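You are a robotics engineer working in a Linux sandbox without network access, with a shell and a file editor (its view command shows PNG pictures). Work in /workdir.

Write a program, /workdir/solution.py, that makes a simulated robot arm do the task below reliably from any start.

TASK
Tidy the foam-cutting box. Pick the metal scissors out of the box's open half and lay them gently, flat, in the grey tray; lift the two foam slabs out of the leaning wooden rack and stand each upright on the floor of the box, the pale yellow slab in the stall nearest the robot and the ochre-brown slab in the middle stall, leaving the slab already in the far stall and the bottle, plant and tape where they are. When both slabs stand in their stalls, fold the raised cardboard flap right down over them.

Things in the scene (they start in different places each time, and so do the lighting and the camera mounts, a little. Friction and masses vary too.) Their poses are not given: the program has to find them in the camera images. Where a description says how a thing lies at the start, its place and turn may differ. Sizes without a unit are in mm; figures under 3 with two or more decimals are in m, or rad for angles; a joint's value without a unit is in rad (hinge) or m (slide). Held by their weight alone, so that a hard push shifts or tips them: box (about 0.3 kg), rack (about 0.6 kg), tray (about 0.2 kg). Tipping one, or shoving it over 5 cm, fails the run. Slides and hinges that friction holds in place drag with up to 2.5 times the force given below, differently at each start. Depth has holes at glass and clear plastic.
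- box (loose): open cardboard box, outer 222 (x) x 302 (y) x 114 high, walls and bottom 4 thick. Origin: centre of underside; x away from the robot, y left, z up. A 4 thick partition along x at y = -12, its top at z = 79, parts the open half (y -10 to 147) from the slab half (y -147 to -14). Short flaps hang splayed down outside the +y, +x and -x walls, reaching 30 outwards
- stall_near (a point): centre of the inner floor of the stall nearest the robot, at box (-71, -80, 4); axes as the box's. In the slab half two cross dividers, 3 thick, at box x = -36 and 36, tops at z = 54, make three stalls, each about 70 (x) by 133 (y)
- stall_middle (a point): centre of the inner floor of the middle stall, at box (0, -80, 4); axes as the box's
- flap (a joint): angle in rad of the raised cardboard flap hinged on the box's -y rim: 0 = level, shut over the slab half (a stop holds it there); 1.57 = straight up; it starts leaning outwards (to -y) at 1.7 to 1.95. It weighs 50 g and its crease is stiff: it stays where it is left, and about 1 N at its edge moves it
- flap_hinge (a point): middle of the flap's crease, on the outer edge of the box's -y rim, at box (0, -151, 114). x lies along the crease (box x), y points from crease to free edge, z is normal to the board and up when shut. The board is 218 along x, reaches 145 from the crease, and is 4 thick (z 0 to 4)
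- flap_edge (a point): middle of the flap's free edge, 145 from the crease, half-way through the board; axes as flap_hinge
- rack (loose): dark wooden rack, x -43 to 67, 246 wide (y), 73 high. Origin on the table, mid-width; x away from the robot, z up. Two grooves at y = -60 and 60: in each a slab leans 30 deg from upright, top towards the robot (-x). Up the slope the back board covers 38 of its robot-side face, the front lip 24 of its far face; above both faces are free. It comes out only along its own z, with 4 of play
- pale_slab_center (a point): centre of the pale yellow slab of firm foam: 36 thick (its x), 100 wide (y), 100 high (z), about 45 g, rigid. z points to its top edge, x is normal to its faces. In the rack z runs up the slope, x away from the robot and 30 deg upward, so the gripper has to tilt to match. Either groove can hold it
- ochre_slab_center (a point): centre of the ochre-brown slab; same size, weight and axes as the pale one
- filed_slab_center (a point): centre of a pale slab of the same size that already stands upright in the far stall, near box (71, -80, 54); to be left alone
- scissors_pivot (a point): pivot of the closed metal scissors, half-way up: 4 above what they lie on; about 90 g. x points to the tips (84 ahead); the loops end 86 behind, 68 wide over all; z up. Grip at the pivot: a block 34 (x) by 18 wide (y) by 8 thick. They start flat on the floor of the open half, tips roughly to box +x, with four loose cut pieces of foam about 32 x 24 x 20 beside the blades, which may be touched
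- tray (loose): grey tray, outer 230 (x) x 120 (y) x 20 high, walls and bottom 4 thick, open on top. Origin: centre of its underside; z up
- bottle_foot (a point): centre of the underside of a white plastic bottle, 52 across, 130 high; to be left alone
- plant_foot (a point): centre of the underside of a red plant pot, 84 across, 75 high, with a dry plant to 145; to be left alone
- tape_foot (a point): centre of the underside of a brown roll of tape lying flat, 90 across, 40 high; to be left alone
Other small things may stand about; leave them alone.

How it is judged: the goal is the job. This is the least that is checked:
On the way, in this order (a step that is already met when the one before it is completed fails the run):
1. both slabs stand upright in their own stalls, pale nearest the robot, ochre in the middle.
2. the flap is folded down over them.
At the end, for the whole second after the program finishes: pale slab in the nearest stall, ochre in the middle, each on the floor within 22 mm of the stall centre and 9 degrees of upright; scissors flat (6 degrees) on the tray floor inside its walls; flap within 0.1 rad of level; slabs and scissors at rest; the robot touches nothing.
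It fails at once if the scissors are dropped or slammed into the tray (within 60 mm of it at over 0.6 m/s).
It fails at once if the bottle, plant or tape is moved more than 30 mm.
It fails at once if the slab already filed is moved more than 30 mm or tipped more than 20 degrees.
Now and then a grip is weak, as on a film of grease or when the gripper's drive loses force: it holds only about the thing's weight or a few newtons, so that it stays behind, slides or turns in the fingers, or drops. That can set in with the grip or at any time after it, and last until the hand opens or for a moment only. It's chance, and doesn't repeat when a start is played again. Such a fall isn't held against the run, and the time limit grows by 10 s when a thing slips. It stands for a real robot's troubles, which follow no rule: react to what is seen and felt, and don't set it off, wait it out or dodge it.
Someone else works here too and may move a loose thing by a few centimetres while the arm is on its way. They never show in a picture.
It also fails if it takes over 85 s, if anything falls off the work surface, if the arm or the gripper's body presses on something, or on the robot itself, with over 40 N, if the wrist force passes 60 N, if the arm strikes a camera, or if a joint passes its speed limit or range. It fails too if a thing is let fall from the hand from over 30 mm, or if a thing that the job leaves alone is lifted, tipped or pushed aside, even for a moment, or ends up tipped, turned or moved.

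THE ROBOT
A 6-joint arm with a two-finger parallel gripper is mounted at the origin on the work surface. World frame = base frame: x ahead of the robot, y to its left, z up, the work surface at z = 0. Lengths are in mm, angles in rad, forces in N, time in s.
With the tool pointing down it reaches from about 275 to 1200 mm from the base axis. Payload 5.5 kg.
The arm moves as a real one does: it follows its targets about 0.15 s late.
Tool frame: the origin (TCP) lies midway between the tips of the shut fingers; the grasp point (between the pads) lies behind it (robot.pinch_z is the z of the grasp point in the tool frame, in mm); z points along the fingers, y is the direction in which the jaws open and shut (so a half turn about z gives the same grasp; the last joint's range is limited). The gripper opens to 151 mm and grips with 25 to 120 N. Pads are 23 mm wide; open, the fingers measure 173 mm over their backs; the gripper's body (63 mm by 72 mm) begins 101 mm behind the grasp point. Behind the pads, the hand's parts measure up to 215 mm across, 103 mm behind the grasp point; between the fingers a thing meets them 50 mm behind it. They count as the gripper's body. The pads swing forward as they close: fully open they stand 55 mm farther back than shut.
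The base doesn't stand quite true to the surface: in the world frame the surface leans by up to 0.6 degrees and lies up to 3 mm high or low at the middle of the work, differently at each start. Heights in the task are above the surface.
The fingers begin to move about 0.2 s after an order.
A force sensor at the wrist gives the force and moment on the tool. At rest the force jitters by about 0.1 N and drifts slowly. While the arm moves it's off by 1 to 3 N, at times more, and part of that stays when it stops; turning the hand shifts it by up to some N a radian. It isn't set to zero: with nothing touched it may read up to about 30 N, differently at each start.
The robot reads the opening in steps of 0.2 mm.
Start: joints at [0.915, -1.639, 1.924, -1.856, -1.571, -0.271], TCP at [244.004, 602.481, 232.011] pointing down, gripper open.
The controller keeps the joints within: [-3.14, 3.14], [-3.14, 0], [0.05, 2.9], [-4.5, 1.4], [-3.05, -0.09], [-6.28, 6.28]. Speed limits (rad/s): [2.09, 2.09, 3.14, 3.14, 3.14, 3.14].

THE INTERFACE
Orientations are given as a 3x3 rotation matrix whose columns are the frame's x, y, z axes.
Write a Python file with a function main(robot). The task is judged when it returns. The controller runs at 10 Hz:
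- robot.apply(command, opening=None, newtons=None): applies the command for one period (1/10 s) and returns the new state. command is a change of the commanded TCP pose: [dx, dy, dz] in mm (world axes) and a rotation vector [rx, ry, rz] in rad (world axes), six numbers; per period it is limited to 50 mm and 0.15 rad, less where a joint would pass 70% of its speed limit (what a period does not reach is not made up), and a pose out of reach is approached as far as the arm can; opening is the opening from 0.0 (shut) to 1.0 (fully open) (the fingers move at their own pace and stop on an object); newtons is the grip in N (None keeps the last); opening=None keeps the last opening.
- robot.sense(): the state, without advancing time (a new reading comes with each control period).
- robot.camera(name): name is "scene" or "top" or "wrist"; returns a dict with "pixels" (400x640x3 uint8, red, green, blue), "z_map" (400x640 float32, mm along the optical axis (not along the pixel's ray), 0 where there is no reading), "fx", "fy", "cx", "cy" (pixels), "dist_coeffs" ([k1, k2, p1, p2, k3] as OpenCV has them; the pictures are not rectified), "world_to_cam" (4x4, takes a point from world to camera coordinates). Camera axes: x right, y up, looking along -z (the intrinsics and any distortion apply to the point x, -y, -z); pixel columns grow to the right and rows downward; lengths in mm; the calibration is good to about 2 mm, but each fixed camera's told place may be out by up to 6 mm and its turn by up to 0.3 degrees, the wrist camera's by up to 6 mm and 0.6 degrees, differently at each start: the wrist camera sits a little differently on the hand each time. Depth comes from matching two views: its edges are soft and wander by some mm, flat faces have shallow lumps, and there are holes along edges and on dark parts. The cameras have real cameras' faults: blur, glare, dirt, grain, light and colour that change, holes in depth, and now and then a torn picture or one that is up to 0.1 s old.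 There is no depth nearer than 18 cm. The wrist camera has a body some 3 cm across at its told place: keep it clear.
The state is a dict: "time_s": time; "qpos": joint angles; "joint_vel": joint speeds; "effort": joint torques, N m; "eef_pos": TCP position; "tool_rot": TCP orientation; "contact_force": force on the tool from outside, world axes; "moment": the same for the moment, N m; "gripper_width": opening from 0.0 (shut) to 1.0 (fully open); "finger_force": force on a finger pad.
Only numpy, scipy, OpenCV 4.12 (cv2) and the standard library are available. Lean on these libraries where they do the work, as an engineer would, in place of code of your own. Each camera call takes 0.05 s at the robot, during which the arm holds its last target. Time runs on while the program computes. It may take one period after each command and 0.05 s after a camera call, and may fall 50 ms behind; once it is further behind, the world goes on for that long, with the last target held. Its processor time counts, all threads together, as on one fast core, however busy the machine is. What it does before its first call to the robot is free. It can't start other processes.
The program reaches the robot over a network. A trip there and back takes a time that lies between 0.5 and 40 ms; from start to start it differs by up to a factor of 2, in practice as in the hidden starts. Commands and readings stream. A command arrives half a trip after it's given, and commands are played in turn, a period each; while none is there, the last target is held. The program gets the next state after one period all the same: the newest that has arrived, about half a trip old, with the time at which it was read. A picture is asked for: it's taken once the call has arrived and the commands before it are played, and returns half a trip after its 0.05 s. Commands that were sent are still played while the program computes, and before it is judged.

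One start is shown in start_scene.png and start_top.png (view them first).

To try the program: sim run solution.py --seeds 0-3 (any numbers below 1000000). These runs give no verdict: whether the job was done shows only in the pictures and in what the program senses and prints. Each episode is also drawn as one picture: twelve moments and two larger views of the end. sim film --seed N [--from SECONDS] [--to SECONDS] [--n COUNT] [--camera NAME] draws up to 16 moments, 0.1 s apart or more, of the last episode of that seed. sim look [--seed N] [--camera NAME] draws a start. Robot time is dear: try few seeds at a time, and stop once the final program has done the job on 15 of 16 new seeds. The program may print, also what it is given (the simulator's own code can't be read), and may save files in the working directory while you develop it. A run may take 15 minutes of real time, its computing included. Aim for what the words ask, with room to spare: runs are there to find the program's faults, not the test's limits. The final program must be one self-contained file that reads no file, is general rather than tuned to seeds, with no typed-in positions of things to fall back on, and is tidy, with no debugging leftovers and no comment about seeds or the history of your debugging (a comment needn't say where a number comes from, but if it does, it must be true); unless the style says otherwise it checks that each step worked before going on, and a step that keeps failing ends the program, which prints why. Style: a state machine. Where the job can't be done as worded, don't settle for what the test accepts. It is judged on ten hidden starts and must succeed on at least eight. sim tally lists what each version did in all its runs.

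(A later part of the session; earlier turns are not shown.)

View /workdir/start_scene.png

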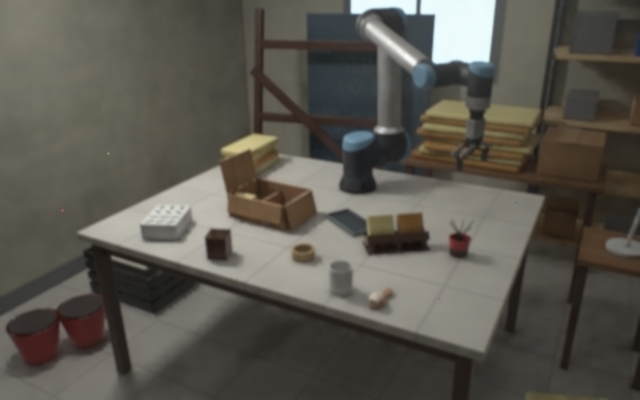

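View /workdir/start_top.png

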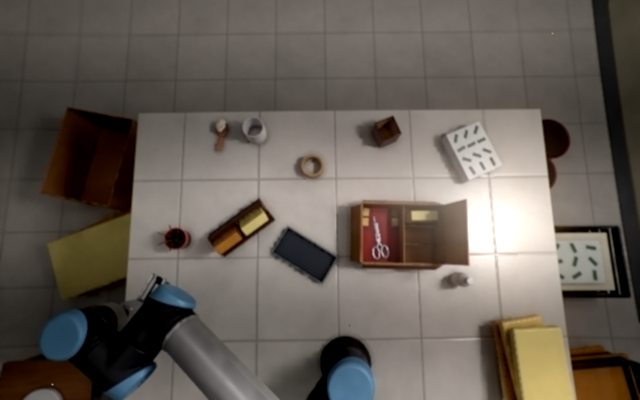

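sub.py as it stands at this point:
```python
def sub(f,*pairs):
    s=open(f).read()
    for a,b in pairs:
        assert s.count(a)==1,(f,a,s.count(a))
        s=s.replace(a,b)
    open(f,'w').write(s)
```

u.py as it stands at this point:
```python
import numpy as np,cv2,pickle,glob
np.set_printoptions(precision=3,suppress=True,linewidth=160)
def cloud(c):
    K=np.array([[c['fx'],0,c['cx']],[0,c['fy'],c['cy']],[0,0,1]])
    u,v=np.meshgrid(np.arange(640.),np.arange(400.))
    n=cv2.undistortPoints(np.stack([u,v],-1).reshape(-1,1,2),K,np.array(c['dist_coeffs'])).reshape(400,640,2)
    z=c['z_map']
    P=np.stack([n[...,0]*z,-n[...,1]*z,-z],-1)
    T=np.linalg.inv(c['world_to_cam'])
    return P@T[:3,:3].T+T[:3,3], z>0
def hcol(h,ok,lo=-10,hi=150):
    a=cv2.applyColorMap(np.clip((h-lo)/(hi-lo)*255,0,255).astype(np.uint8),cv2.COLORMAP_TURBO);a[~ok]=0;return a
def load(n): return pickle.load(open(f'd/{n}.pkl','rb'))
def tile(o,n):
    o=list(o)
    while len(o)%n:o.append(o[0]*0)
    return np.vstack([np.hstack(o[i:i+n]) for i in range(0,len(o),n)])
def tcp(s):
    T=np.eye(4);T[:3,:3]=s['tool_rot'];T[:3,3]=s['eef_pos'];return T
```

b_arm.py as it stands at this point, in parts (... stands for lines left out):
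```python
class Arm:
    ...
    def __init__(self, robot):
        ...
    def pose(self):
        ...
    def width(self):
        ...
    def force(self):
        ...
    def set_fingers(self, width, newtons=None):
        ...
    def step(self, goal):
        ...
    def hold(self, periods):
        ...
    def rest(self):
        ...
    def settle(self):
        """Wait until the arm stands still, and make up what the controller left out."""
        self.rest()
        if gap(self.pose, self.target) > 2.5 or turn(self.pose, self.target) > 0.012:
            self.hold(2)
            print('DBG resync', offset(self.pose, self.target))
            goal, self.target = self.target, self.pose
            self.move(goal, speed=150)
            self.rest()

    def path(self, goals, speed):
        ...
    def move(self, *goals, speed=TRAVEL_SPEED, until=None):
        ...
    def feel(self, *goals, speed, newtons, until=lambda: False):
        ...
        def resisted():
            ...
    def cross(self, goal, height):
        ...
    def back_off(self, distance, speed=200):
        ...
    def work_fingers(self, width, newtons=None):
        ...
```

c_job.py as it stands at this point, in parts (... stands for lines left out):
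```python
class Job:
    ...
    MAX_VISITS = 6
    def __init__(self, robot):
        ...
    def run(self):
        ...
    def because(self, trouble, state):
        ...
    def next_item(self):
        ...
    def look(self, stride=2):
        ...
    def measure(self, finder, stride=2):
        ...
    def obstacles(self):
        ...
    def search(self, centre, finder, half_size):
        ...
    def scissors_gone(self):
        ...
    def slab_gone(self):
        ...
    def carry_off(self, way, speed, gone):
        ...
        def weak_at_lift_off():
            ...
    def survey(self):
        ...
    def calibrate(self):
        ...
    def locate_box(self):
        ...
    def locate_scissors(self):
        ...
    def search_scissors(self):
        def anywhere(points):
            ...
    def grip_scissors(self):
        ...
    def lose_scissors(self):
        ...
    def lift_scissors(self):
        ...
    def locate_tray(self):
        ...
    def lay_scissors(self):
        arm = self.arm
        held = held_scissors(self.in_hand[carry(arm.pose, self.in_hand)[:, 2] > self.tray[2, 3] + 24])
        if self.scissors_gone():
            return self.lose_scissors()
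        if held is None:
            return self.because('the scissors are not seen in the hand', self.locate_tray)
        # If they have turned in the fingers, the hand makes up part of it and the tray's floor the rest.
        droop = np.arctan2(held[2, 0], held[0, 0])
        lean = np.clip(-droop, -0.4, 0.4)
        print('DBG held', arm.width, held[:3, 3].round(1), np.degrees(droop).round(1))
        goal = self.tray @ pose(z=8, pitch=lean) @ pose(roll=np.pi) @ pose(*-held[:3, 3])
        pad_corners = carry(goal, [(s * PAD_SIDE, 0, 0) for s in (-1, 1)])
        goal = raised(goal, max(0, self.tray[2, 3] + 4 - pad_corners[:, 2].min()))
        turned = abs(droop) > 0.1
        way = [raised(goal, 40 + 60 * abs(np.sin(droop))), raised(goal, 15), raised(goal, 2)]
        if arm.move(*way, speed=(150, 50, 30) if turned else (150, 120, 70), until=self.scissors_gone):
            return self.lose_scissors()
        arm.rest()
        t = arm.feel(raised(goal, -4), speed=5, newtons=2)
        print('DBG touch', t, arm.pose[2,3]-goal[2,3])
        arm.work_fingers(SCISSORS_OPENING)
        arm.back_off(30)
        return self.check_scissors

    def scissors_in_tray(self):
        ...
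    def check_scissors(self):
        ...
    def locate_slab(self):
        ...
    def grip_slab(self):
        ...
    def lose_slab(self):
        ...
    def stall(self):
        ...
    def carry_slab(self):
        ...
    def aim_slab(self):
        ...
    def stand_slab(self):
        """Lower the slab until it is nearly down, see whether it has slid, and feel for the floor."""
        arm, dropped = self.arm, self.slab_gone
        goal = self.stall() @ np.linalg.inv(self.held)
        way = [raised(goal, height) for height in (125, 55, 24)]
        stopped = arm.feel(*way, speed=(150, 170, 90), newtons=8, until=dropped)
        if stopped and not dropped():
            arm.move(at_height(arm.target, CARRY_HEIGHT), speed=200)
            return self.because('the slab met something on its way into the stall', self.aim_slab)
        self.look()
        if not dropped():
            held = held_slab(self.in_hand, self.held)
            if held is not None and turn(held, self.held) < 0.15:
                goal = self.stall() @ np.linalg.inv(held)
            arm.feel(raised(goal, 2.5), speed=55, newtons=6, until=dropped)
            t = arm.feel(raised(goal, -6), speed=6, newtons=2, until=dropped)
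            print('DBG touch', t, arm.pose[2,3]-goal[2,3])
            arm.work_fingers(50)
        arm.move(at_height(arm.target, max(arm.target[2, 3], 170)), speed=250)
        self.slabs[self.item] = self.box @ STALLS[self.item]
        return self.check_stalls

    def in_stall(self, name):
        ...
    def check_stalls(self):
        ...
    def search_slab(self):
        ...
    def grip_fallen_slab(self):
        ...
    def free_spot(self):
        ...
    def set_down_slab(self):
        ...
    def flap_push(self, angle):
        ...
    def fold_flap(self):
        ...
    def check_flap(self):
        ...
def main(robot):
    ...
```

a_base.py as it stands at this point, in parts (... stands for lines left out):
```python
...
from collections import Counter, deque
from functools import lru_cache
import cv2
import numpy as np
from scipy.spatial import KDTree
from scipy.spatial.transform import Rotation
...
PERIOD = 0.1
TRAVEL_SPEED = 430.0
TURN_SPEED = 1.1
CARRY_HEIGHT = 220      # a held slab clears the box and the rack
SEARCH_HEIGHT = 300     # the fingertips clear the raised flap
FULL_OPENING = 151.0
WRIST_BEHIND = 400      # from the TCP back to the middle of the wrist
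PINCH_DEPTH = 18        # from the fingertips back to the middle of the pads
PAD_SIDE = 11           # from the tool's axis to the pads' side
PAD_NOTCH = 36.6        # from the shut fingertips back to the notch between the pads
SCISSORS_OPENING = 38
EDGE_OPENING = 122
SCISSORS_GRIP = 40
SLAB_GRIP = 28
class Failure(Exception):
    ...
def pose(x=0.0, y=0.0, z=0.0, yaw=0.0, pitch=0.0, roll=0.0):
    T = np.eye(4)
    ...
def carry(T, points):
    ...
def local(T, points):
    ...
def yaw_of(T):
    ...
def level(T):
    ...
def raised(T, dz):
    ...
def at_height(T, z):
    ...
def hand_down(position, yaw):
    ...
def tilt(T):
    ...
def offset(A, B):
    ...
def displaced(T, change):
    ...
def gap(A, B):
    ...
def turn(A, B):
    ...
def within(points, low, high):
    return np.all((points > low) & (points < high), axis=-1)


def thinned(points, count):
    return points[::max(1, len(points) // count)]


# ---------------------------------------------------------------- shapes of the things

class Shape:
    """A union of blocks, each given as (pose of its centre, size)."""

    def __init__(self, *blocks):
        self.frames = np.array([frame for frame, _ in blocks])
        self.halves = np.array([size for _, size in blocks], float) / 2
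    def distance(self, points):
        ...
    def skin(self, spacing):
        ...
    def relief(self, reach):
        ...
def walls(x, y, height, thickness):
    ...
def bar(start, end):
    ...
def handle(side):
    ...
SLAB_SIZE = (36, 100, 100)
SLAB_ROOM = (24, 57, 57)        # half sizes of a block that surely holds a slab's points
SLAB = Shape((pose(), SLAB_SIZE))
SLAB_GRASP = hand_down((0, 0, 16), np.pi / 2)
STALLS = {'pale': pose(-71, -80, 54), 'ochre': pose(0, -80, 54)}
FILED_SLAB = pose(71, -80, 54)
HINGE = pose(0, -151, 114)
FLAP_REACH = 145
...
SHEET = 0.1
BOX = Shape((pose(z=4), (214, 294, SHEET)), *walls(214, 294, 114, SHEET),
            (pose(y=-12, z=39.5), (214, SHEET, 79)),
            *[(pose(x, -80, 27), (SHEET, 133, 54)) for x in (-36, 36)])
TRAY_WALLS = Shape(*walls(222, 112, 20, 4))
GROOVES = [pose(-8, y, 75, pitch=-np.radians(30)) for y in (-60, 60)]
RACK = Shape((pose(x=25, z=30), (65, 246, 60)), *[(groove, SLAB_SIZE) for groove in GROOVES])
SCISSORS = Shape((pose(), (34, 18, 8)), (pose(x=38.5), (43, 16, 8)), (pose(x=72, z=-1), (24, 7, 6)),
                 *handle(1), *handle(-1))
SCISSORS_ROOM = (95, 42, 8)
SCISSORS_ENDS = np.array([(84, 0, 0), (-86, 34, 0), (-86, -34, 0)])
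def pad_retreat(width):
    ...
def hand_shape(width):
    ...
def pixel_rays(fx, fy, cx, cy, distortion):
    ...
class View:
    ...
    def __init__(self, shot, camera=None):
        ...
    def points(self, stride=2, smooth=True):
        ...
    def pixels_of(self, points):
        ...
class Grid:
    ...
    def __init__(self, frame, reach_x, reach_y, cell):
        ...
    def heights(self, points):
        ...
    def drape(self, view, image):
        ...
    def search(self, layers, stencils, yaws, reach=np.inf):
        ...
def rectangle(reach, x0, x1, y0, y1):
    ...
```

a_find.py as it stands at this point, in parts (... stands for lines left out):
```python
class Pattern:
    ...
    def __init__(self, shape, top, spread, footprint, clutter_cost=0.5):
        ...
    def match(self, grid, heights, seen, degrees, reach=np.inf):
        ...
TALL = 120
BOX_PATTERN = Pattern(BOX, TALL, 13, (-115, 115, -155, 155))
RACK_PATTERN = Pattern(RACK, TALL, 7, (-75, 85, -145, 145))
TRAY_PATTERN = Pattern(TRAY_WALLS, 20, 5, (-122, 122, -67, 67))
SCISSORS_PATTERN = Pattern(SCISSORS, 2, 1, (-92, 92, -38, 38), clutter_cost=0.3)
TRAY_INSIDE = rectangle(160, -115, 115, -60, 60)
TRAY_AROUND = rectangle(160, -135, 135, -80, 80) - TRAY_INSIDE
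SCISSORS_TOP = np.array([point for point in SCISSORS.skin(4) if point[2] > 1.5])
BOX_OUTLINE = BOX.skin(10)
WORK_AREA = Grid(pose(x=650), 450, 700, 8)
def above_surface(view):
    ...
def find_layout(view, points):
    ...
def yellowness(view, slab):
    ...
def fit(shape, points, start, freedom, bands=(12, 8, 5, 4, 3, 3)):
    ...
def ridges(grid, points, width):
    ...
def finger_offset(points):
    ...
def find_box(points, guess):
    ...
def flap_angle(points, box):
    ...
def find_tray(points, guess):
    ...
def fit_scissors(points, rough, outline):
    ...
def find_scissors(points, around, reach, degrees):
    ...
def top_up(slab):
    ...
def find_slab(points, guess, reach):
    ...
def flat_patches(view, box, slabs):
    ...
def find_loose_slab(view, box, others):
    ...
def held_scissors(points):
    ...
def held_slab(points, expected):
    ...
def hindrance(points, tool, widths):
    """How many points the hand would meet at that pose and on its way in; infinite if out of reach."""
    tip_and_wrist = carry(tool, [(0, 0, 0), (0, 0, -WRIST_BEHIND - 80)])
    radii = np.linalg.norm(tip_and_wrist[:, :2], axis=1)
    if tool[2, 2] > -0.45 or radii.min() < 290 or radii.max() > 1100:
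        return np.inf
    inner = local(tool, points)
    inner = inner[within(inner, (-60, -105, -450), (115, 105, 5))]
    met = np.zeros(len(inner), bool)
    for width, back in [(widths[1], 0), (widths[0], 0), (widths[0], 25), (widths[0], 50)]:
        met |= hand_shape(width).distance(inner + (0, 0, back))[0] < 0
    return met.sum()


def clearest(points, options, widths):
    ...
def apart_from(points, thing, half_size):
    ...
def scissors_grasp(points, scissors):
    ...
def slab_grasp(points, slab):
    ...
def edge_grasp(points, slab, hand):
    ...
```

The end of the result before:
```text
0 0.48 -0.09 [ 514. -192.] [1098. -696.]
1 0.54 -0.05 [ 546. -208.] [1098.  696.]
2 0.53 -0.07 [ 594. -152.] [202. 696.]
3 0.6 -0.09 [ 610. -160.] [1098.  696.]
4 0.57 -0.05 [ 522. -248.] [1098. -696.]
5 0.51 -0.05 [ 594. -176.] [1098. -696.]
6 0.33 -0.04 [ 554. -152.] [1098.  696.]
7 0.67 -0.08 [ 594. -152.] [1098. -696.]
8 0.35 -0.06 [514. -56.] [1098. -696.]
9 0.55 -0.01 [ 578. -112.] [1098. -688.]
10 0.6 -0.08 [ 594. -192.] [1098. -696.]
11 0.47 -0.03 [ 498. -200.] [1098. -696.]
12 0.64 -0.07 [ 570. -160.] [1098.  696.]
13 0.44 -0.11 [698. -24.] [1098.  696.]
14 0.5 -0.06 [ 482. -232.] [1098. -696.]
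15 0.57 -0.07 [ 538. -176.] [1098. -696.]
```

```bash
cd /workdir; cat > build.sh <<'E'
cat a_base.py a_find.py b_arm.py c_job.py | grep -v "print('DBG" | sed 's/ t = arm\.feel/ arm.feel/' > solution.py
E
bash build.sh; python3 -c "import solution"; awk 'length>120{print FILENAME": "FNR}' solution.py; wc -l solution.py; sed -n '1,60p;290,365p' solution.py; sed -n '/^class Arm/,$p' solution.py
```

```text
1275 solution.py
"""Tidy the foam-cutting box: scissors to the tray, two slabs to their stalls, flap shut.

The top camera gives rough places. The wrist camera, calibrated against the fingertips,
measures each thing just before the hand acts on it. A state machine (class Job) runs the steps.
Lengths are in mm, angles in rad, forces in N; a pose is a 4x4 matrix.
"""
from collections import Counter, deque
from functools import lru_cache

import cv2
import numpy as np
from scipy.spatial import KDTree
from scipy.spatial.transform import Rotation

cv2.setNumThreads(1)

PERIOD = 0.1
TRAVEL_SPEED = 430.0
TURN_SPEED = 1.1
CARRY_HEIGHT = 220      # a held slab clears the box and the rack
SEARCH_HEIGHT = 300     # the fingertips clear the raised flap

FULL_OPENING = 151.0
WRIST_BEHIND = 400      # from the TCP back to the middle of the wrist
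PINCH_DEPTH = 18        # from the fingertips back to the middle of the pads
PAD_SIDE = 11           # from the tool's axis to the pads' side
PAD_NOTCH = 36.6        # from the shut fingertips back to the notch between the pads
SCISSORS_OPENING = 38
EDGE_OPENING = 122
SCISSORS_GRIP = 40
SLAB_GRIP = 28


class Failure(Exception):
    """A step cannot be done; the text says why."""


# ---------------------------------------------------------------- geometry

def pose(x=0.0, y=0.0, z=0.0, yaw=0.0, pitch=0.0, roll=0.0):
    T = np.eye(4)
    T[:3, :3] = Rotation.from_euler('ZYX', [yaw, pitch, roll]).as_matrix()
    T[:3, 3] = x, y, z
    return T


def carry(T, points):
    return np.asarray(points) @ T[:3, :3].T + T[:3, 3]


def local(T, points):
    return (np.asarray(points) - T[:3, 3]) @ T[:3, :3]


def yaw_of(T):
    return np.arctan2(T[1, 0], T[0, 0])


def level(T):
    return pose(*T[:3, 3], yaw=yaw_of(T))
    x, y = np.ogrid[-reach:reach + 1, -reach:reach + 1]
    return np.float32((x >= x0) & (x <= x1) & (y >= y0) & (y <= y1))


class Pattern:
    """The relief of a shape, to be searched for in a map of heights."""

    def __init__(self, shape, top, spread, footprint, clutter_cost=0.5):
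        reach = int(np.hypot(np.abs(footprint[:2]).max(), np.abs(footprint[2:]).max())) + 4
        heights = np.minimum(shape.relief(reach) / top, 1)
        heights = cv2.blur(cv2.dilate(heights, np.ones((spread, spread), np.uint8)), (spread, spread))
        mask = rectangle(reach, *footprint)
        self.stencils = [-mask * heights ** 2, 2 * mask * heights, -clutter_cost * mask]
        self.full_score = (1 - clutter_cost) * (mask * heights ** 2).sum()

    def match(self, grid, heights, seen, degrees, reach=np.inf):
        """Best pose, and a score near 1 if all of the shape is seen there; heights run from 0 to 1."""
        heights = np.clip(heights, 0, 1) * seen
        found, score = grid.search([seen, heights, heights ** 2], self.stencils, np.radians(degrees), reach)
        return found, score / self.full_score


TALL = 120
BOX_PATTERN = Pattern(BOX, TALL, 13, (-115, 115, -155, 155))
RACK_PATTERN = Pattern(RACK, TALL, 7, (-75, 85, -145, 145))
TRAY_PATTERN = Pattern(TRAY_WALLS, 20, 5, (-122, 122, -67, 67))
SCISSORS_PATTERN = Pattern(SCISSORS, 2, 1, (-92, 92, -38, 38), clutter_cost=0.3)
TRAY_INSIDE = rectangle(160, -115, 115, -60, 60)
TRAY_AROUND = rectangle(160, -135, 135, -80, 80) - TRAY_INSIDE
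SCISSORS_TOP = np.array([point for point in SCISSORS.skin(4) if point[2] > 1.5])
BOX_OUTLINE = BOX.skin(10)
WORK_AREA = Grid(pose(x=650), 450, 700, 8)


# ---------------------------------------------------------------- the fixed cameras

def above_surface(view):
    """A fixed camera's points over the work area, their heights taken from the surface."""
    points = view.points(1, smooth=False)
    points = points[within(local(WORK_AREA.frame, points), (-450, -700, -40), (450, 700, 300))]
    design = np.column_stack([points[:, :2], np.ones(len(points))])
    plane = np.zeros(3)
    for band in (25, 12, 8):
        near = np.flatnonzero(np.abs(points[:, 2] - design @ plane) < band)[::10]
        plane = np.linalg.lstsq(design[near], points[near, 2], rcond=None)[0]
    points[:, 2] -= design @ plane
    return points


def find_layout(view, points):
    """Rough poses of the box, the rack and the tray from the top camera; None if one is missing."""
    grid = WORK_AREA
    heights, seen = grid.heights(points)
    box, box_score = BOX_PATTERN.match(grid, heights / TALL, seen, range(-36, 37, 6))
    by_box = within(local(box, grid.places), (-145, -230, -1), (145, 185, 1))
    rack, rack_score = RACK_PATTERN.match(grid, heights / TALL, seen & ~by_box, range(-70, 71, 10))
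    tall = cv2.dilate(np.uint8(heights > 35), np.ones((3, 3), np.uint8)) > 0
    grey = np.log(grid.drape(view, cv2.cvtColor(view.rgb, cv2.COLOR_RGB2GRAY)) + 8.0)
    dark = np.clip(cv2.morphologyEx(grey, cv2.MORPH_BLACKHAT, np.ones((23, 23), np.uint8)), 0, 1)
    inside, around = TRAY_INSIDE / TRAY_INSIDE.sum(), TRAY_AROUND / TRAY_AROUND.sum()
    tray, tray_score = grid.search([dark * (seen & ~tall), tall | by_box], [inside - around, -inside],
                                   np.radians(range(-45, 135, 10)))
    return (box, rack, tray) if min(box_score, rack_score, tray_score) > 0.12 else None


def yellowness(view, slab):
    """A slab's hue, 0 for red and 1 for yellow, from its brighter unclipped pixels; NaN if too few."""
    colours = np.float32(view.rgb[view.valid & within(local(slab, view.cloud), (-28, -42, 0), (28, 42, 62))])
    colours = colours[(colours[:, 0] < 250) & (colours[:, 0] > 1.15 * colours[:, 2] + 5)]
    if len(colours) < 15:
        return np.nan
    red, green, blue = colours[colours[:, 0] >= np.median(colours[:, 0])].T
    return np.median((green - blue) / (red - blue))


# ---------------------------------------------------------------- the wrist camera
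class Arm:
    """Smooth Cartesian moves on top of the robot's incremental commands."""

    def __init__(self, robot):
        self.robot = robot
        self.state = robot.sense()
        self.target = self.pose
        self.opening, self.newtons = None, None
        self.weak_periods = 0                       # for how long the pads have hardly pressed
        self.trail = deque([self.pose], maxlen=3)   # the poses of the last periods

    @property
    def pose(self):
        T = np.eye(4)
        T[:3, :3], T[:3, 3] = self.state['tool_rot'], self.state['eef_pos']
        return T

    @property
    def width(self):
        return self.state['gripper_width'] * FULL_OPENING

    @property
    def force(self):
        return np.asarray(self.state['contact_force'])

    def set_fingers(self, width, newtons=None):
        self.opening, self.newtons = width / FULL_OPENING, newtons

    def step(self, goal):
        self.state = self.robot.apply(offset(self.target, goal), self.opening, self.newtons)
        self.target = goal
        self.trail.append(self.pose)
        self.weak_periods = self.weak_periods + 1 if self.state['finger_force'] < 8 else 0

    def hold(self, periods):
        for _ in range(periods):
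            self.step(self.target)

    def rest(self):
        for _ in range(12):
            self.hold(1)
            if np.abs(self.state['joint_vel']).max() < 0.015:
                return

    def settle(self):
        """Wait until the arm stands still, and make up what the controller left out."""
        self.rest()
        if gap(self.pose, self.target) > 2.5 or turn(self.pose, self.target) > 0.012:
            self.hold(2)
            goal, self.target = self.target, self.pose
            self.move(goal, speed=150)
            self.rest()

    def path(self, goals, speed):
        """One pose a period along straight lines through the goals, the corners rounded."""
        knots = [np.zeros(6)] + [offset(self.target, goal) for goal in goals]
        legs = np.diff(knots, axis=0)
        durations = np.maximum(np.linalg.norm(legs[:, :3], axis=1) / speed,
                               np.linalg.norm(legs[:, 3:], axis=1) / TURN_SPEED) + 1e-6
        times = np.concatenate([[0], np.cumsum(durations)])
        ticks = np.linspace(0, times[-1], int(np.ceil(times[-1] / PERIOD)) + 1)
        window = np.array([1, 2, 2, 1]) / 6 if np.max(speed) > 200 else np.array([1, 1]) / 2
        steps = [np.convolve(np.diff(np.interp(ticks, times, axis)), window) for axis in np.transpose(knots)]
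        return [displaced(self.target, change) for change in np.cumsum(steps, axis=1).T]

    def move(self, *goals, speed=TRAVEL_SPEED, until=None):
        """Follow the goals, at one speed or one for each; True if the condition stopped the move."""
        for goal in self.path(goals, np.asarray(speed)):
            self.step(goal)
            if until and until():
                return True
        return False

    def feel(self, *goals, speed, newtons, until=lambda: False):
        """Follow the goals; stops, and returns True, if something resists with that force."""
        free = self.force

        def resisted():
            return np.linalg.norm(self.force - free) > newtons or until()

        touched = self.move(*goals, speed=speed, until=resisted)
        for _ in range(2):
            if not touched:
                self.hold(1)
                touched = resisted()
        if touched:
            self.step(self.pose)
        return touched

    def cross(self, goal, height):
        """Go to the goal, by way of that height unless it is close by."""
        way = []
        if np.linalg.norm(offset(self.target, goal)[:2]) > 70 or turn(self.target, goal) > 0.6:
            way = [at_height(T, height) for T in (self.target, goal) if T[2, 3] < height - 10]
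        self.move(*way, goal)

    def back_off(self, distance, speed=200):
        self.move(self.target @ pose(z=-distance), speed=speed)

    def work_fingers(self, width, newtons=None):
        """Open or shut the fingers and wait until they have stopped."""
        self.set_fingers(width, newtons)
        self.hold(3)
        for _ in range(14):
            before = self.width
            self.hold(1)
            if abs(self.width - before) < 0.5 or abs(self.width - width) < 0.5:
                break


# ---------------------------------------------------------------- the job

class Job:
    """The state machine. Each state is a method that acts, checks, and returns the next state."""

    MAX_VISITS = 6

    def __init__(self, robot):
        self.robot, self.arm = robot, Arm(robot)
        self.mount = np.linalg.inv(self.arm.pose) @ np.linalg.inv(robot.camera('wrist')['world_to_cam'])
        self.view = None            # the latest wrist picture
        self.in_hand = None         # its points in the tool's frame
        self.overview = None        # the top camera's points
        self.surroundings = np.empty((0, 3))    # the wrist camera's points round a fallen thing
        self.box = self.rack = self.tray = self.scissors = None
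        self.slabs, self.grooves = {}, {}
        self.grasp = self.opening = self.held = self.flap = None
        self.item = 'scissors'
        self.todo = ['scissors', 'pale', 'ochre']
        self.trouble = 'none'

    def run(self):
        visits = Counter()
        state = self.survey
        while state:
            visits[state, self.item] += 1
            if visits[state, self.item] > self.MAX_VISITS:
                raise Failure(f'{state.__name__} ({self.item}) keeps failing; last trouble: {self.trouble}')
            print(f"{self.arm.state['time_s']:5.1f} s  {state.__name__} ({self.item})")
            state = state()

    def because(self, trouble, state):
        self.trouble = trouble
        print(f'         {trouble}')
        return state

    def next_item(self):
        self.item = self.todo[0] if self.todo else 'flap'
        self.surroundings = np.empty((0, 3))
        return {'scissors': self.check_scissors, 'flap': self.fold_flap}.get(self.item, self.locate_slab)

    def look(self, stride=2):
        """Stand still and take a wrist picture; returns the world points beyond the fingertips."""
        self.arm.settle()
        tool = self.arm.pose
        self.view = View(self.robot.camera('wrist'), tool @ self.mount)
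        points = self.view.points(stride)
        self.in_hand = local(tool, points)
        return points[self.in_hand[:, 2] > 4]

    def measure(self, finder, stride=2):
        """What the finder makes of a wrist picture; a second picture is tried if the first fails."""
        found = finder(self.look(stride))
        return finder(self.look(stride)) if found is None else found

    def obstacles(self):
        """World points of what stands round the hand."""
        points = self.view.points()
        return np.vstack([points[local(self.arm.pose, points)[:, 2] > 4], self.surroundings])

    def search(self, centre, finder, half_size):
        """Look down at and around the place where something fell, until the finder has it."""
        self.arm.set_fingers(FULL_OPENING)
        self.surroundings = np.empty((0, 3))
        heading = np.arctan2(centre[1], centre[0])
        for ahead in (60, 220, -100):
            spot = carry(pose(*centre[:2], yaw=heading), (ahead, 0, SEARCH_HEIGHT))
            spot[:2] *= max(1, 330 / np.linalg.norm(spot[:2]))
            self.arm.cross(hand_down(spot, heading), SEARCH_HEIGHT)
            found = finder(self.look(1))
            if found is not None:
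                far = self.overview[:, 2] > 60
                far &= np.linalg.norm(self.overview[:, :2] - found[:2, 3], axis=1) > 130
                self.surroundings = np.vstack([apart_from(self.obstacles(), found, half_size), self.overview[far]])
                return found
        raise Failure(f'{self.item}: lost from the hand and not found again')

    def scissors_gone(self):
        return self.arm.width < 6

    def slab_gone(self):
        return self.arm.width < 25

    def carry_off(self, way, speed, gone):
        """Carry the gripped thing along the way: 'arrived', 'lost', or 'put back' if the grip felt weak."""
        arm = self.arm

        def weak_at_lift_off():
            return arm.weak_periods >= 2 and gap(arm.pose, self.grasp) < 25

        if not arm.move(*way, speed=speed, until=lambda: gone() or weak_at_lift_off()):
            return 'arrived'
        if not gone():
            arm.step(arm.pose)
            arm.rest()
        if not gone():
            arm.feel(self.grasp @ pose(z=-2), speed=40, newtons=5, until=gone)
        if gone():
            return 'lost'
        arm.work_fingers(self.opening)
        arm.back_off(60)
        return 'put back'

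    # ------------------------------------------------------------ getting ready

    def survey(self):
        self.arm.set_fingers(0, SCISSORS_GRIP)
        top, side = View(self.robot.camera('top')), View(self.robot.camera('scene'))
        self.overview = above_surface(top)
        layout = find_layout(top, self.overview)
        if layout is None:
            return self.because('the box, the rack or the tray is not seen', self.survey)
        self.box, self.rack, self.tray = layout
< truncated lines 361-453 >
...tray = self.measure(lambda points: find_tray(points, self.tray))
            if tray is None:
                self.tray = self.tray @ pose(x=25)
                return self.because("the tray's end is not seen", self.locate_tray)
            self.tray = tray
        return self.lay_scissors

    def lay_scissors(self):
        arm = self.arm
        held = held_scissors(self.in_hand[carry(arm.pose, self.in_hand)[:, 2] > self.tray[2, 3] + 24])
        if self.scissors_gone():
            return self.lose_scissors()
        if held is None:
            return self.because('the scissors are not seen in the hand', self.locate_tray)
        # If they have turned in the fingers, the hand makes up part of it and the tray's floor the rest.
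        droop = np.arctan2(held[2, 0], held[0, 0])
        lean = np.clip(-droop, -0.4, 0.4)
        goal = self.tray @ pose(z=8, pitch=lean) @ pose(roll=np.pi) @ pose(*-held[:3, 3])
        pad_corners = carry(goal, [(s * PAD_SIDE, 0, 0) for s in (-1, 1)])
        goal = raised(goal, max(0, self.tray[2, 3] + 4 - pad_corners[:, 2].min()))
        turned = abs(droop) > 0.1
        way = [raised(goal, 40 + 60 * abs(np.sin(droop))), raised(goal, 15), raised(goal, 2)]
        if arm.move(*way, speed=(150, 50, 30) if turned else (150, 120, 70), until=self.scissors_gone):
            return self.lose_scissors()
        arm.rest()
        arm.feel(raised(goal, -4), speed=5, newtons=2)
        arm.work_fingers(SCISSORS_OPENING)
        arm.back_off(30)
        return self.check_scissors

    def scissors_in_tray(self):
        ends = local(self.tray, carry(self.scissors, SCISSORS_ENDS))
        return within(ends, (-113, -58, 3), (113, 58, 13)).all() and tilt(self.scissors) < np.radians(4)

    def check_scissors(self):
        self.arm.set_fingers(70)
        self.arm.cross(self.tray @ hand_down((45, 0, 170), 0), CARRY_HEIGHT)
        degrees = [*range(-24, 25, 4), *range(156, 205, 4)]
        found = self.measure(lambda points: find_scissors(points, self.tray, 70, degrees), 1)
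        if found is None:
            self.scissors = self.tray
            return self.because('the scissors are not seen in the tray', self.search_scissors)
        tray = find_tray(self.obstacles(), self.tray)
        self.scissors, self.tray = found, self.tray if tray is None else tray
        if not self.scissors_in_tray():
            return self.because('the scissors do not lie flat in the tray', self.locate_scissors)
        self.todo.remove('scissors')
        return self.next_item()

    # ------------------------------------------------------------ the slabs

    def locate_slab(self):
        """Measure the slab from afar and again from close by, in case it has been moved."""
        arm, slab = self.arm, self.slabs[self.item]
        arm.set_fingers(66)
        for distance in (135, 75):
            arm.cross(slab @ hand_down((0, 0, distance), np.pi / 2), CARRY_HEIGHT - 20)
            slab = self.measure(lambda points: find_slab(points, slab, 55 if self.item in self.grooves else 30))
            if slab is None:
                return self.because('the slab is not where it was', self.search_slab)
        if self.item in self.grooves:
            self.rack = level(slab @ np.linalg.inv(self.grooves[self.item]))
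            self.slabs.update({name: self.rack @ groove for name, groove in self.grooves.items()})
        self.slabs[self.item] = slab
        choice = slab_grasp(self.obstacles(), slab)
        if choice is None:
            return self.because('there is no room to grip the slab', self.locate_slab)
        self.grasp, self.opening = choice
        return self.grip_slab

    def grip_slab(self):
        arm = self.arm
        arm.set_fingers(self.opening)
        if arm.feel(self.grasp @ pose(z=-45), self.grasp, speed=(80, 110), newtons=8):
            arm.back_off(60)
            return self.because('the hand met something on its way to the slab', self.locate_slab)
        arm.work_fingers(0, SLAB_GRIP)
        if not 31 < arm.width < 40:
            arm.work_fingers(self.opening)
            arm.back_off(60)
            return self.because('the fingers did not close on the slab', self.locate_slab)
        self.held = np.linalg.inv(self.grasp) @ self.slabs[self.item]
        return self.carry_slab

    def lose_slab(self):
        """Note where the slab left the hand, and go on to find it."""
        hand = self.arm.trail[0]
        stayed = gap(hand, self.grasp) < 70
        self.arm.move(raised(self.arm.target, 30))
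        if not stayed:
            self.grooves.pop(self.item, None)
            self.slabs[self.item] = at_height(level(hand), 18)
        return self.because('the slab slipped out', self.locate_slab if stayed else self.search_slab)

    def stall(self):
        """Where the slab is to stand: a little off centre, to give the fingers room by the near wall."""
        return self.box @ STALLS[self.item] @ pose(x=6 if self.item == 'pale' else 2)

    def carry_slab(self):
        arm = self.arm
        clear = arm.target @ pose(z=-70)
        hover = at_height(self.stall() @ pose(y=25) @ SLAB_GRASP, CARRY_HEIGHT)
        outcome = self.carry_off([clear, at_height(clear, CARRY_HEIGHT + 20), hover], (130, 300, 400), self.slab_gone)
        if outcome == 'put back':
            return self.because('the grip on the slab was weak', self.locate_slab)
        if outcome == 'lost':
            return self.lose_slab()
        self.grooves.pop(self.item, None)
        return self.aim_slab

    def aim_slab(self):
        box = self.measure(lambda points: find_box(points, self.box))
        held = held_slab(self.in_hand, self.held)
        if self.slab_gone():
            return self.lose_slab()
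        if box is None or held is None:
            return self.because('the box or the held slab is not seen', self.aim_slab)
        self.box, self.held = box, held
        if turn(held, np.linalg.inv(SLAB_GRASP)) > 0.3:
            return self.because('the slab has turned in the fingers', self.set_down_slab)
        return self.stand_slab

    def stand_slab(self):
        """Lower the slab until it is nearly down, see whether it has slid, and feel for the floor."""
        arm, dropped = self.arm, self.slab_gone
        goal = self.stall() @ np.linalg.inv(self.held)
        way = [raised(goal, height) for height in (125, 55, 24)]
        stopped = arm.feel(*way, speed=(150, 170, 90), newtons=8, until=dropped)
        if stopped and not dropped():
            arm.move(at_height(arm.target, CARRY_HEIGHT), speed=200)
            return self.because('the slab met something on its way into the stall', self.aim_slab)
        self.look()
        if not dropped():
            held = held_slab(self.in_hand, self.held)
            if held is not None and turn(held, self.held) < 0.15:
                goal = self.stall() @ np.linalg.inv(held)
            arm.feel(raised(goal, 2.5), speed=55, newtons=6, until=dropped)
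            arm.feel(raised(goal, -6), speed=6, newtons=2, until=dropped)
            arm.work_fingers(50)
        arm.move(at_height(arm.target, max(arm.target[2, 3], 170)), speed=250)
        self.slabs[self.item] = self.box @ STALLS[self.item]
        return self.check_stalls

    def in_stall(self, name):
        shift = local(self.box @ STALLS[name], self.slabs[name][:3, 3])
        return np.linalg.norm(shift[:2]) < 17 and abs(shift[2]) < 5 and tilt(self.slabs[name]) < np.radians(5)

    def check_stalls(self):
        """Check this slab and any that was stood earlier, and measure the flap."""
        self.arm.set_fingers(80)
        self.arm.cross(self.box @ hand_down((-35, -70, 180), np.pi / 2), CARRY_HEIGHT)
        box = self.measure(lambda points: find_box(points, self.box))
        self.box = self.box if box is None else box
        points = self.obstacles()
        self.flap = flap_angle(points, self.box)
        if box is None or self.flap is None:
            return self.because('the box or its flap is not seen', self.check_stalls)
        self.todo = [name for name in self.todo if name != self.item]
        for name in [name for name in STALLS if name not in self.todo]:
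            slab = find_slab(points, self.box @ STALLS[name], 30)
            if slab is not None:
                self.slabs[name] = slab
            if slab is None or not self.in_stall(name):
                self.item = name
                self.todo.insert(0, name)
                return self.because(f'the {name} slab does not stand in its stall',
                                    self.search_slab if slab is None else self.locate_slab)
        return self.next_item()

    def search_slab(self):
        others = [self.box @ FILED_SLAB] + [self.slabs[name] if name in self.todo else self.box @ STALLS[name]
                                            for name in STALLS if name != self.item]
        slab = self.search(self.slabs[self.item][:3, 3],
                           lambda _: find_loose_slab(self.view, self.box, others), SLAB_ROOM)
        self.slabs[self.item] = slab
        self.grooves.pop(self.item, None)
        if gap(slab, self.tray) < 220 and 'scissors' not in self.todo:
            self.todo.append('scissors')
        if self.in_stall(self.item):
            return self.check_stalls
        if slab_grasp(self.surroundings, slab) is not None:
            return self.locate_slab
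        return self.grip_fallen_slab

    def grip_fallen_slab(self):
        arm, slab = self.arm, self.slabs[self.item]
        self.grasp = edge_grasp(self.surroundings, slab, arm.target)
        if self.grasp is None:
            raise Failure(f'the {self.item} slab has fallen where the hand has no room to grip it')
        arm.set_fingers(EDGE_OPENING)
        arm.cross(self.grasp @ pose(z=-80), CARRY_HEIGHT + 30)
        arm.settle()
        blocked = arm.feel(self.grasp @ pose(z=-25), self.grasp, speed=(140, 60), newtons=7)
        if not blocked:
            arm.work_fingers(0, SLAB_GRIP)
        if blocked or not 93 < arm.width < 106:
            arm.work_fingers(EDGE_OPENING)
            arm.back_off(80)
            return self.because('the fallen slab was not gripped', self.search_slab)
        self.held = np.linalg.inv(self.grasp) @ slab
        return self.set_down_slab

    def free_spot(self):
        """A place on the surface, near the hand, with room round it."""
        grid = WORK_AREA
        heights, seen = grid.heights(self.overview)
        free = (cv2.dilate(np.uint8(seen), np.ones((3, 3), np.uint8)) > 0) & (heights < 25)
        for thing, half in ((self.box, (145, 185)), (self.rack, (70, 125)), (self.tray, (115, 60))):
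            free &= ~within(local(thing, grid.places)[..., :2], np.negative(half), half)
        room = cv2.distanceTransform(np.uint8(free), cv2.DIST_L2, 3) * grid.cell
        radius = np.linalg.norm(grid.places, axis=2)
        distance = np.linalg.norm(grid.places[..., :2] - self.arm.pose[:2, 3], axis=2)
        score = np.minimum(room, 120) - 0.1 * distance - 1e3 * ((radius < 380) | (radius > 850))
        x, y, _ = grid.places[np.unravel_index(np.argmax(score), grid.size)]
        return pose(x, y, (self.box[2, 3] + self.tray[2, 3]) / 2)

    def set_down_slab(self):
        """Put the held slab on a free spot, upright if the grasp allows and else flat, to grip it anew."""
        arm, spot = self.arm, self.free_spot()
        upper = max((self.held @ pose(roll=k * np.pi / 2) for k in range(4)), key=lambda T: -T[2, 2])
        upright = -upper[2, 2] > 0.45
        if upright:
            held, rest = upper, pose(z=50)
        else:
            held, rest = upper if upper[2, 0] < 0 else upper @ pose(yaw=np.pi), pose(z=18, pitch=-np.pi / 2)
        goals = [spot @ pose(yaw=yaw) @ rest @ np.linalg.inv(held) for yaw in np.radians(range(0, 360, 20))]
        width = arm.width
        goal = clearest(self.overview[self.overview[:, 2] > 25], [(T, turn(arm.target, T)) for T in goals],
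                        (width + 24, width))
        if goal is None:
            raise Failure(f'there is no room to set the {self.item} slab down')
        way = [at_height(arm.target, CARRY_HEIGHT + 10), at_height(goal, CARRY_HEIGHT + 10), raised(goal, 40)]
        if arm.move(*way, raised(goal, 9), speed=(260, 300, 300, 100), until=lambda: arm.width < width - 10):
            self.slabs[self.item] = arm.pose
            return self.because('the slab slipped out', self.search_slab)
        arm.settle()
        arm.feel(raised(goal, -14), speed=10, newtons=2)
        self.slabs[self.item] = top_up(arm.pose @ held)
        self.surroundings = np.empty((0, 3))
        arm.work_fingers(width + 24)
        arm.back_off(80, speed=250)
        return self.locate_slab if upright else self.search_slab

    # ------------------------------------------------------------ the flap

    def flap_push(self, angle):
        """Where the shut fingers stand when their front holds the flap at that angle.

        They push the free edge of a flap that leans out, then its outer face. The contact creeps
        towards the crease on the way down, so that friction holds the light box in place.
        """
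        radius = np.interp(angle, (0, np.pi / 2), (105, 125))
        if angle > np.pi / 2:
            y, z = FLAP_REACH * np.cos(angle) - 4, min(radius, FLAP_REACH * np.sin(self.flap) - 13)
        else:
            y, z = carry(pose(roll=angle), (0, radius, 4))[1:]
        return self.box @ HINGE @ hand_down((0, y - PAD_SIDE, z), np.pi / 2)

    def fold_flap(self):
        arm = self.arm
        arm.set_fingers(0)
        start = self.flap_push(self.flap + 0.15)
        over = self.box[2, 3] + 114 + FLAP_REACH + 35
        arm.move(at_height(arm.target, over), at_height(start, over), start, speed=(300, 300, 150))
        arm.rest()
        arc = [self.flap_push(angle) for angle in np.linspace(min(self.flap, np.pi / 2), 0.04, 12)]
        if not arm.feel(*arc, speed=110, newtons=14):
            arm.rest()
            arm.feel(self.flap_push(-0.03), speed=7, newtons=5)
        arm.move(arm.target @ pose(-10, 0, -30), speed=150)
        return self.check_flap

    def check_flap(self):
        arm = self.arm
        arm.set_fingers(100)
        height = max(arm.target[2, 3] + 30, 200)
        arm.move(at_height(arm.target, height), at_height(self.box @ hand_down((0, 50, 0), np.pi / 2), height))
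        box = self.measure(lambda points: find_box(points, self.box))
        self.box = self.box if box is None else box
        flap = flap_angle(self.obstacles(), self.box)
        if flap is None:
            return self.because('the flap is not seen', self.check_flap)
        self.flap = flap
        return self.because(f'the flap stands at {flap:.2f} rad', self.fold_flap) if flap > 0.05 else None


def main(robot):
    try:
        Job(robot).run()
    except Failure as reason:
        print(f'Stopped: {reason}')
    else:
        print('Done: scissors in the tray, slabs in their stalls, flap shut.')
```

```bash
cd /workdir; sim run solution.py --seeds 100-107 > f1.txt 2>&1; grep -vE "^ +[0-9.]+ s  |printed:" f1.txt
```

```text
seed 100: ran (47.19 s, 0.07 s of it while the program computed)
  peaks (forces smoothed over 0.04 s; joint_speed as a share of its limit): {'wrist_N': 13.75, 'joint_speed': 0.43}
    Done: scissors in the tray, slabs in their stalls, flap shut.
seed 101: ran (45.97 s, 0.05 s of it while the program computed)
  peaks (forces smoothed over 0.04 s; joint_speed as a share of its limit): {'wrist_N': 19.78, 'joint_speed': 0.41}
    Done: scissors in the tray, slabs in their stalls, flap shut.
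seed 102: ran (48.52 s, 0.05 s of it while the program computed)
  peaks (forces smoothed over 0.04 s; joint_speed as a share of its limit): {'wrist_N': 21.97, 'joint_speed': 0.54}; upsets: ['tray was moved 26 mm at 1.1 s']
    Done: scissors in the tray, slabs in their stalls, flap shut.
seed 103: ran (47.71 s, 0.13 s of it while the program computed)
  peaks (forces smoothed over 0.04 s; joint_speed as a share of its limit): {'wrist_N': 13.57, 'joint_speed': 0.47}; upsets: ['tray was moved 18 mm at 1.3 s']
    Done: scissors in the tray, slabs in their stalls, flap shut.
seed 104: ran (46.65 s, 0.08 s of it while the program computed)
  peaks (forces smoothed over 0.04 s; joint_speed as a share of its limit): {'wrist_N': 18.02, 'joint_speed': 0.46}
    Done: scissors in the tray, slabs in their stalls, flap shut.
seed 105: ran (40.29 s, 0.13 s of it while the program computed)
  peaks (forces smoothed over 0.04 s; joint_speed as a share of its limit): {'wrist_N': 15.89, 'joint_speed': 0.69}; upsets: ['tray was moved 29 mm at 8.9 s']
             there is no room to grip the slab
             there is no room to grip the slab
             there is no room to grip the slab
             there is no room to grip the slab
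             there is no room to grip the slab
             there is no room to grip the slab
    Stopped: locate_slab (ochre) keeps failing; last trouble: there is no room to grip the slab
seed 106: ran (48.05 s, 0.14 s of it while the program computed)
  peaks (forces smoothed over 0.04 s; joint_speed as a share of its limit): {'wrist_N': 16.97, 'joint_speed': 0.44}
    Done: scissors in the tray, slabs in their stalls, flap shut.
seed 107: ran (45.3 s, 0.09 s of it while the program computed)
  peaks (forces smoothed over 0.04 s; joint_speed as a share of its limit): {'wrist_N': 20.86, 'joint_speed': 0.45}
    Done: scissors in the tray, slabs in their stalls, flap shut.
seed 100 drawn, picture: /workdir/pics/film_53_100.png
seed 101 drawn, picture: /workdir/pics/film_53_101.png
seed 102 drawn, picture: /workdir/pics/film_53_102.png
seed 103 drawn, picture: /workdir/pics/film_53_103.png
seed 104 drawn, picture: /workdir/pics/film_53_104.png
seed 105 drawn, picture: /workdir/pics/film_53_105.png
seed 106 drawn, picture: /workdir/pics/film_53_106.png
seed 107 drawn, picture: /workdir/pics/film_53_107.png
8 run
```

View /workdir/pics/film_53_105.png

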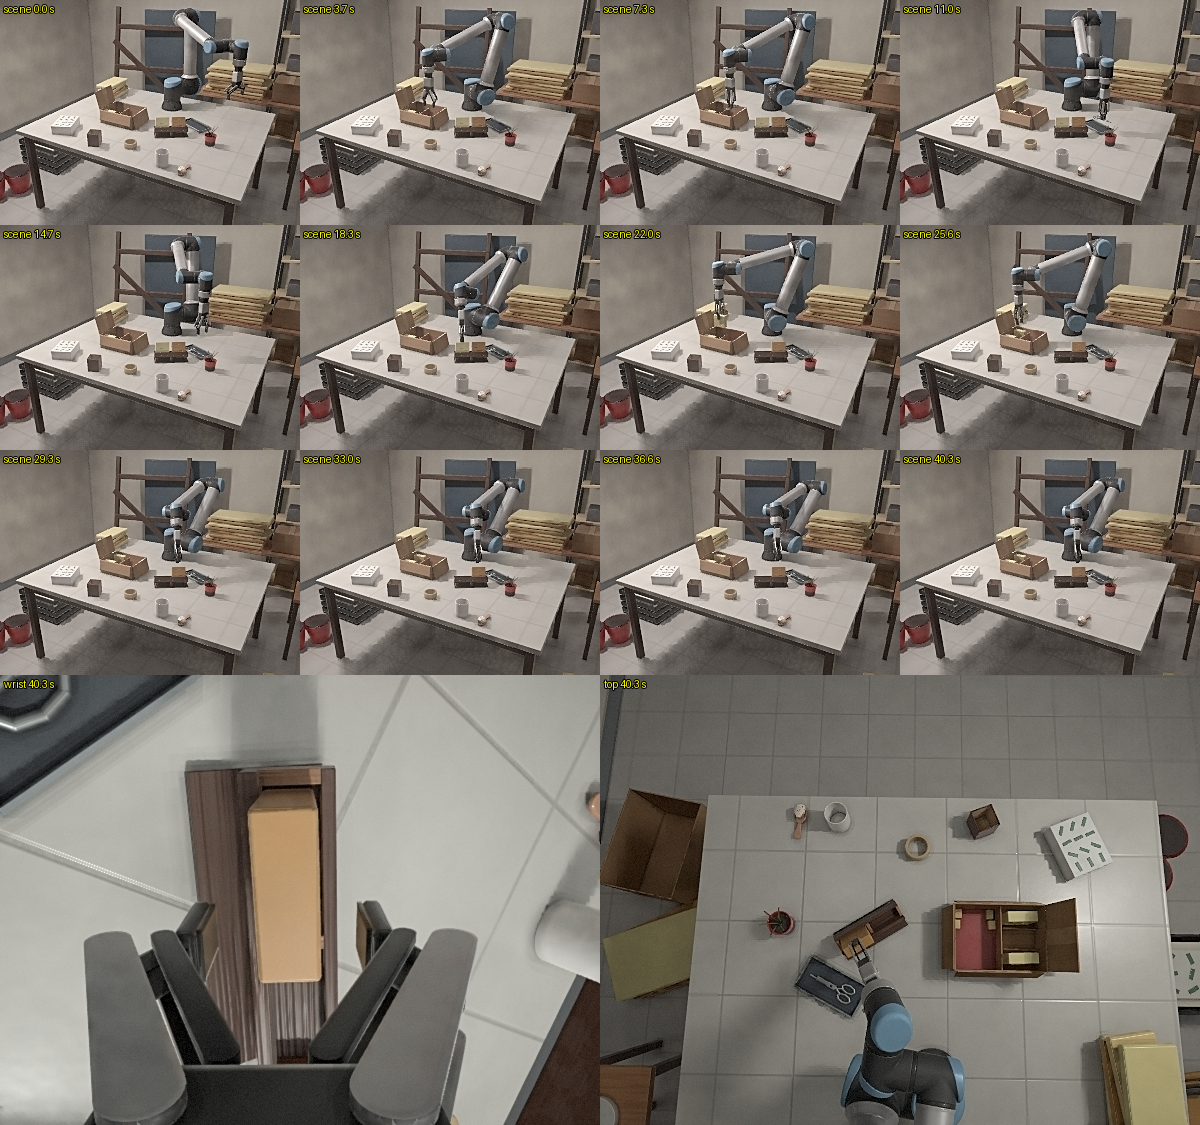

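```bash
cd /workdir; python3 - <<'E'
from sub import sub
sub('a_base.py',
("WRIST_BEHIND = 400      # from the TCP back to the middle of the wrist\n",""),
("CARRY_HEIGHT =","JOINT_SPEEDS = 0.6 * np.array([2.09, 2.09, 3.14, 3.14, 3.14, 3.14])\nCARRY_HEIGHT ="),
('''# ---------------------------------------------------------------- shapes of the things
''','''# ---------------------------------------------------------------- the arm's kinematics

SHOULDER_HEIGHT, UPPER_ARM, FOREARM = 180.7, 612.7, 571.55
WRIST_ASIDE, WRIST_LINK, WRIST_TO_TCP = 174.15, 119.85, 399.0


def joint_angles(tool):
    """Joint angles for a tool pose, elbow up; those for a pose out of reach are clipped."""
    x, z = tool[:3, 0], tool[:3, 2]
    wrist = tool[:3, 3] - WRIST_TO_TCP * z
    base = np.arctan2(wrist[1], wrist[0]) - np.arcsin(min(1, WRIST_ASIDE / np.hypot(*wrist[:2])))
    ahead, aside = np.array([np.cos(base), np.sin(base), 0]), np.array([-np.sin(base), np.cos(base), 0])
    link = np.cross(aside, z)
    link /= np.linalg.norm(link)
    forearm_end = wrist + WRIST_LINK * link
    out, up = forearm_end @ ahead, forearm_end[2] - SHOULDER_HEIGHT
    elbow = np.arccos(np.clip((out ** 2 + up ** 2 - UPPER_ARM ** 2 - FOREARM ** 2) / (2 * UPPER_ARM * FOREARM), -1, 1))
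    shoulder = -np.arctan2(up, out) - np.arctan2(FOREARM * np.sin(elbow), UPPER_ARM + FOREARM * np.cos(elbow))
    pitch = -np.pi / 2 - np.arctan2(z @ ahead, -z[2]) - shoulder - elbow
    return np.array([base, shoulder, elbow, pitch, -np.arccos(z @ aside), np.arctan2(np.cross(x, link) @ z, -link @ x)])


def reachable(tool):
    """Whether a pose keeps the arm clear of its joint limits and of its own base axis."""
    wrist = carry(tool, (0, 0, -WRIST_TO_TCP))
    angles = joint_angles(tool)[1:5]
    return np.hypot(*wrist[:2]) > WRIST_ASIDE + 25 and within(angles, (-2.85, 0.3, -4.3, -2.7), (0, 2.78, 1.2, -0.45))


# ---------------------------------------------------------------- shapes of the things
'''))
sub('a_find.py',
('''    tip_and_wrist = carry(tool, [(0, 0, 0), (0, 0, -WRIST_BEHIND - 80)])
    radii = np.linalg.norm(tip_and_wrist[:, :2], axis=1)
    if tool[2, 2] > -0.45 or radii.min() < 290 or radii.max() > 1100:''','''    if tool[2, 2] > -0.45 or not (reachable(tool) and reachable(tool @ pose(z=-70))):'''))
sub('b_arm.py',
('''        knots = [np.zeros(6)] + [offset(self.target, goal) for goal in goals]
        legs = np.diff(knots, axis=0)
        durations = np.maximum(np.linalg.norm(legs[:, :3], axis=1) / speed,
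                               np.linalg.norm(legs[:, 3:], axis=1) / TURN_SPEED) + 1e-6
        times = np.concatenate([[0], np.cumsum(durations)])
''','''        pieces = 6
        ends = [np.zeros(6)] + [offset(self.target, goal) for goal in goals]
        knots = np.vstack([ends[0]] + [np.linspace(a, b, pieces + 1)[1:] for a, b in zip(ends, ends[1:])])
        legs = np.diff(knots, axis=0)
        swings = np.diff(np.unwrap([joint_angles(displaced(self.target, knot)) for knot in knots], axis=0), axis=0)
        speeds = np.repeat(np.broadcast_to(speed, len(goals)), pieces)
        durations = np.max([np.linalg.norm(legs[:, :3], axis=1) / speeds,
                            np.linalg.norm(legs[:, 3:], axis=1) / TURN_SPEED,
                            np.abs(swings / JOINT_SPEEDS).max(1)], axis=0)
        times = np.concatenate([[0], np.cumsum(durations + 1e-6)])
'''),("for axis in np.transpose(knots)]","for axis in knots.T]"),("self.path(goals, np.asarray(speed))","self.path(goals, speed)"))
sub('c_job.py',
('''            arm.cross(slab @ hand_down((0, 0, distance), np.pi / 2), CARRY_HEIGHT - 20)
''','''            spots = [slab @ hand_down((0, 0, d), np.pi / 2) for d in range(distance, 74, -20)]
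            arm.cross(next(filter(reachable, spots), spots[-1]), CARRY_HEIGHT - 20)
'''))
E
bash build.sh; awk 'length>120{print FILENAME": "FNR}' solution.py; python3 -c "
from u import *
from solution import *
e=[]
for n in ('d_11','d_12','d_14','c_9'):
  for S,c,_ in load(n)[1][::3]: e.append(joint_angles(tcp(S))-S['qpos'])
e=(np.array(e)+np.pi)%(2*np.pi)-np.pi;print(e.min(0),e.max(0))
for r in (460,480,500,520,540,750):
  for dy in (-.35,0,.35):
    sl=pose(yaw=.5)@pose(r,yaw=dy)@GROOVES[0]
    print(r,dy,[bool(reachable(sl@hand_down((0,0,d),np.pi/2))) for d in (16,86,135)],joint_angles(sl@hand_down((0,0,135),np.pi/2)))
"
```

```text
[-0.002 -0.003 -0.001 -0.002 -0.    -0.004] [ 0.001 -0.001  0.002  0.002  0.001  0.001]
460 -0.35 [False, True, False] [-0.52  -2.901  2.615 -1.71  -1.255 -2.172]
460 0 [True, True, False] [-0.923 -2.826  2.549 -1.378 -1.053 -2.971]
460 0.35 [True, True, True] [-0.801 -2.489  2.506 -1.541 -1.049  3.048]
480 -0.35 [False, True, True] [-0.331 -2.751  2.63  -1.923 -1.337 -1.996]
480 0 [True, True, True] [-0.738 -2.721  2.573 -1.609 -1.079 -2.762]
480 0.35 [True, True, True] [-0.713 -2.429  2.507 -1.653 -1.047 -3.133]
500 -0.35 [True, True, True] [-0.219 -2.635  2.63  -2.06  -1.39  -1.894]
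500 0 [True, True, True] [-0.605 -2.624  2.583 -1.783 -1.108 -2.616]
500 0.35 [True, True, True] [-0.635 -2.369  2.504 -1.755 -1.049 -3.043]
520 -0.35 [True, True, True] [-0.138 -2.534  2.624 -2.166 -1.428 -1.822]
520 0 [True, True, True] [-0.502 -2.533  2.584 -1.923 -1.136 -2.506]
520 0.35 [True, True, True] [-0.566 -2.309  2.498 -1.848 -1.054 -2.963]
540 -0.35 [True, True, True] [-0.077 -2.445  2.612 -2.251 -1.458 -1.768]
540 0 [True, True, True] [-0.418 -2.448  2.579 -2.039 -1.162 -2.419]
540 0.35 [True, True, True] [-0.504 -2.25   2.488 -1.932 -1.061 -2.893]
750 -0.35 [True, True, True] [ 0.203 -1.823  2.369 -2.639 -1.597 -1.525]
750 0 [True, True, True] [ 0.002 -1.823  2.357 -2.574 -1.33  -2.011]
750 0.35 [True, True, True] [-0.118 -1.743  2.263 -2.407 -1.146 -2.47 ]
```

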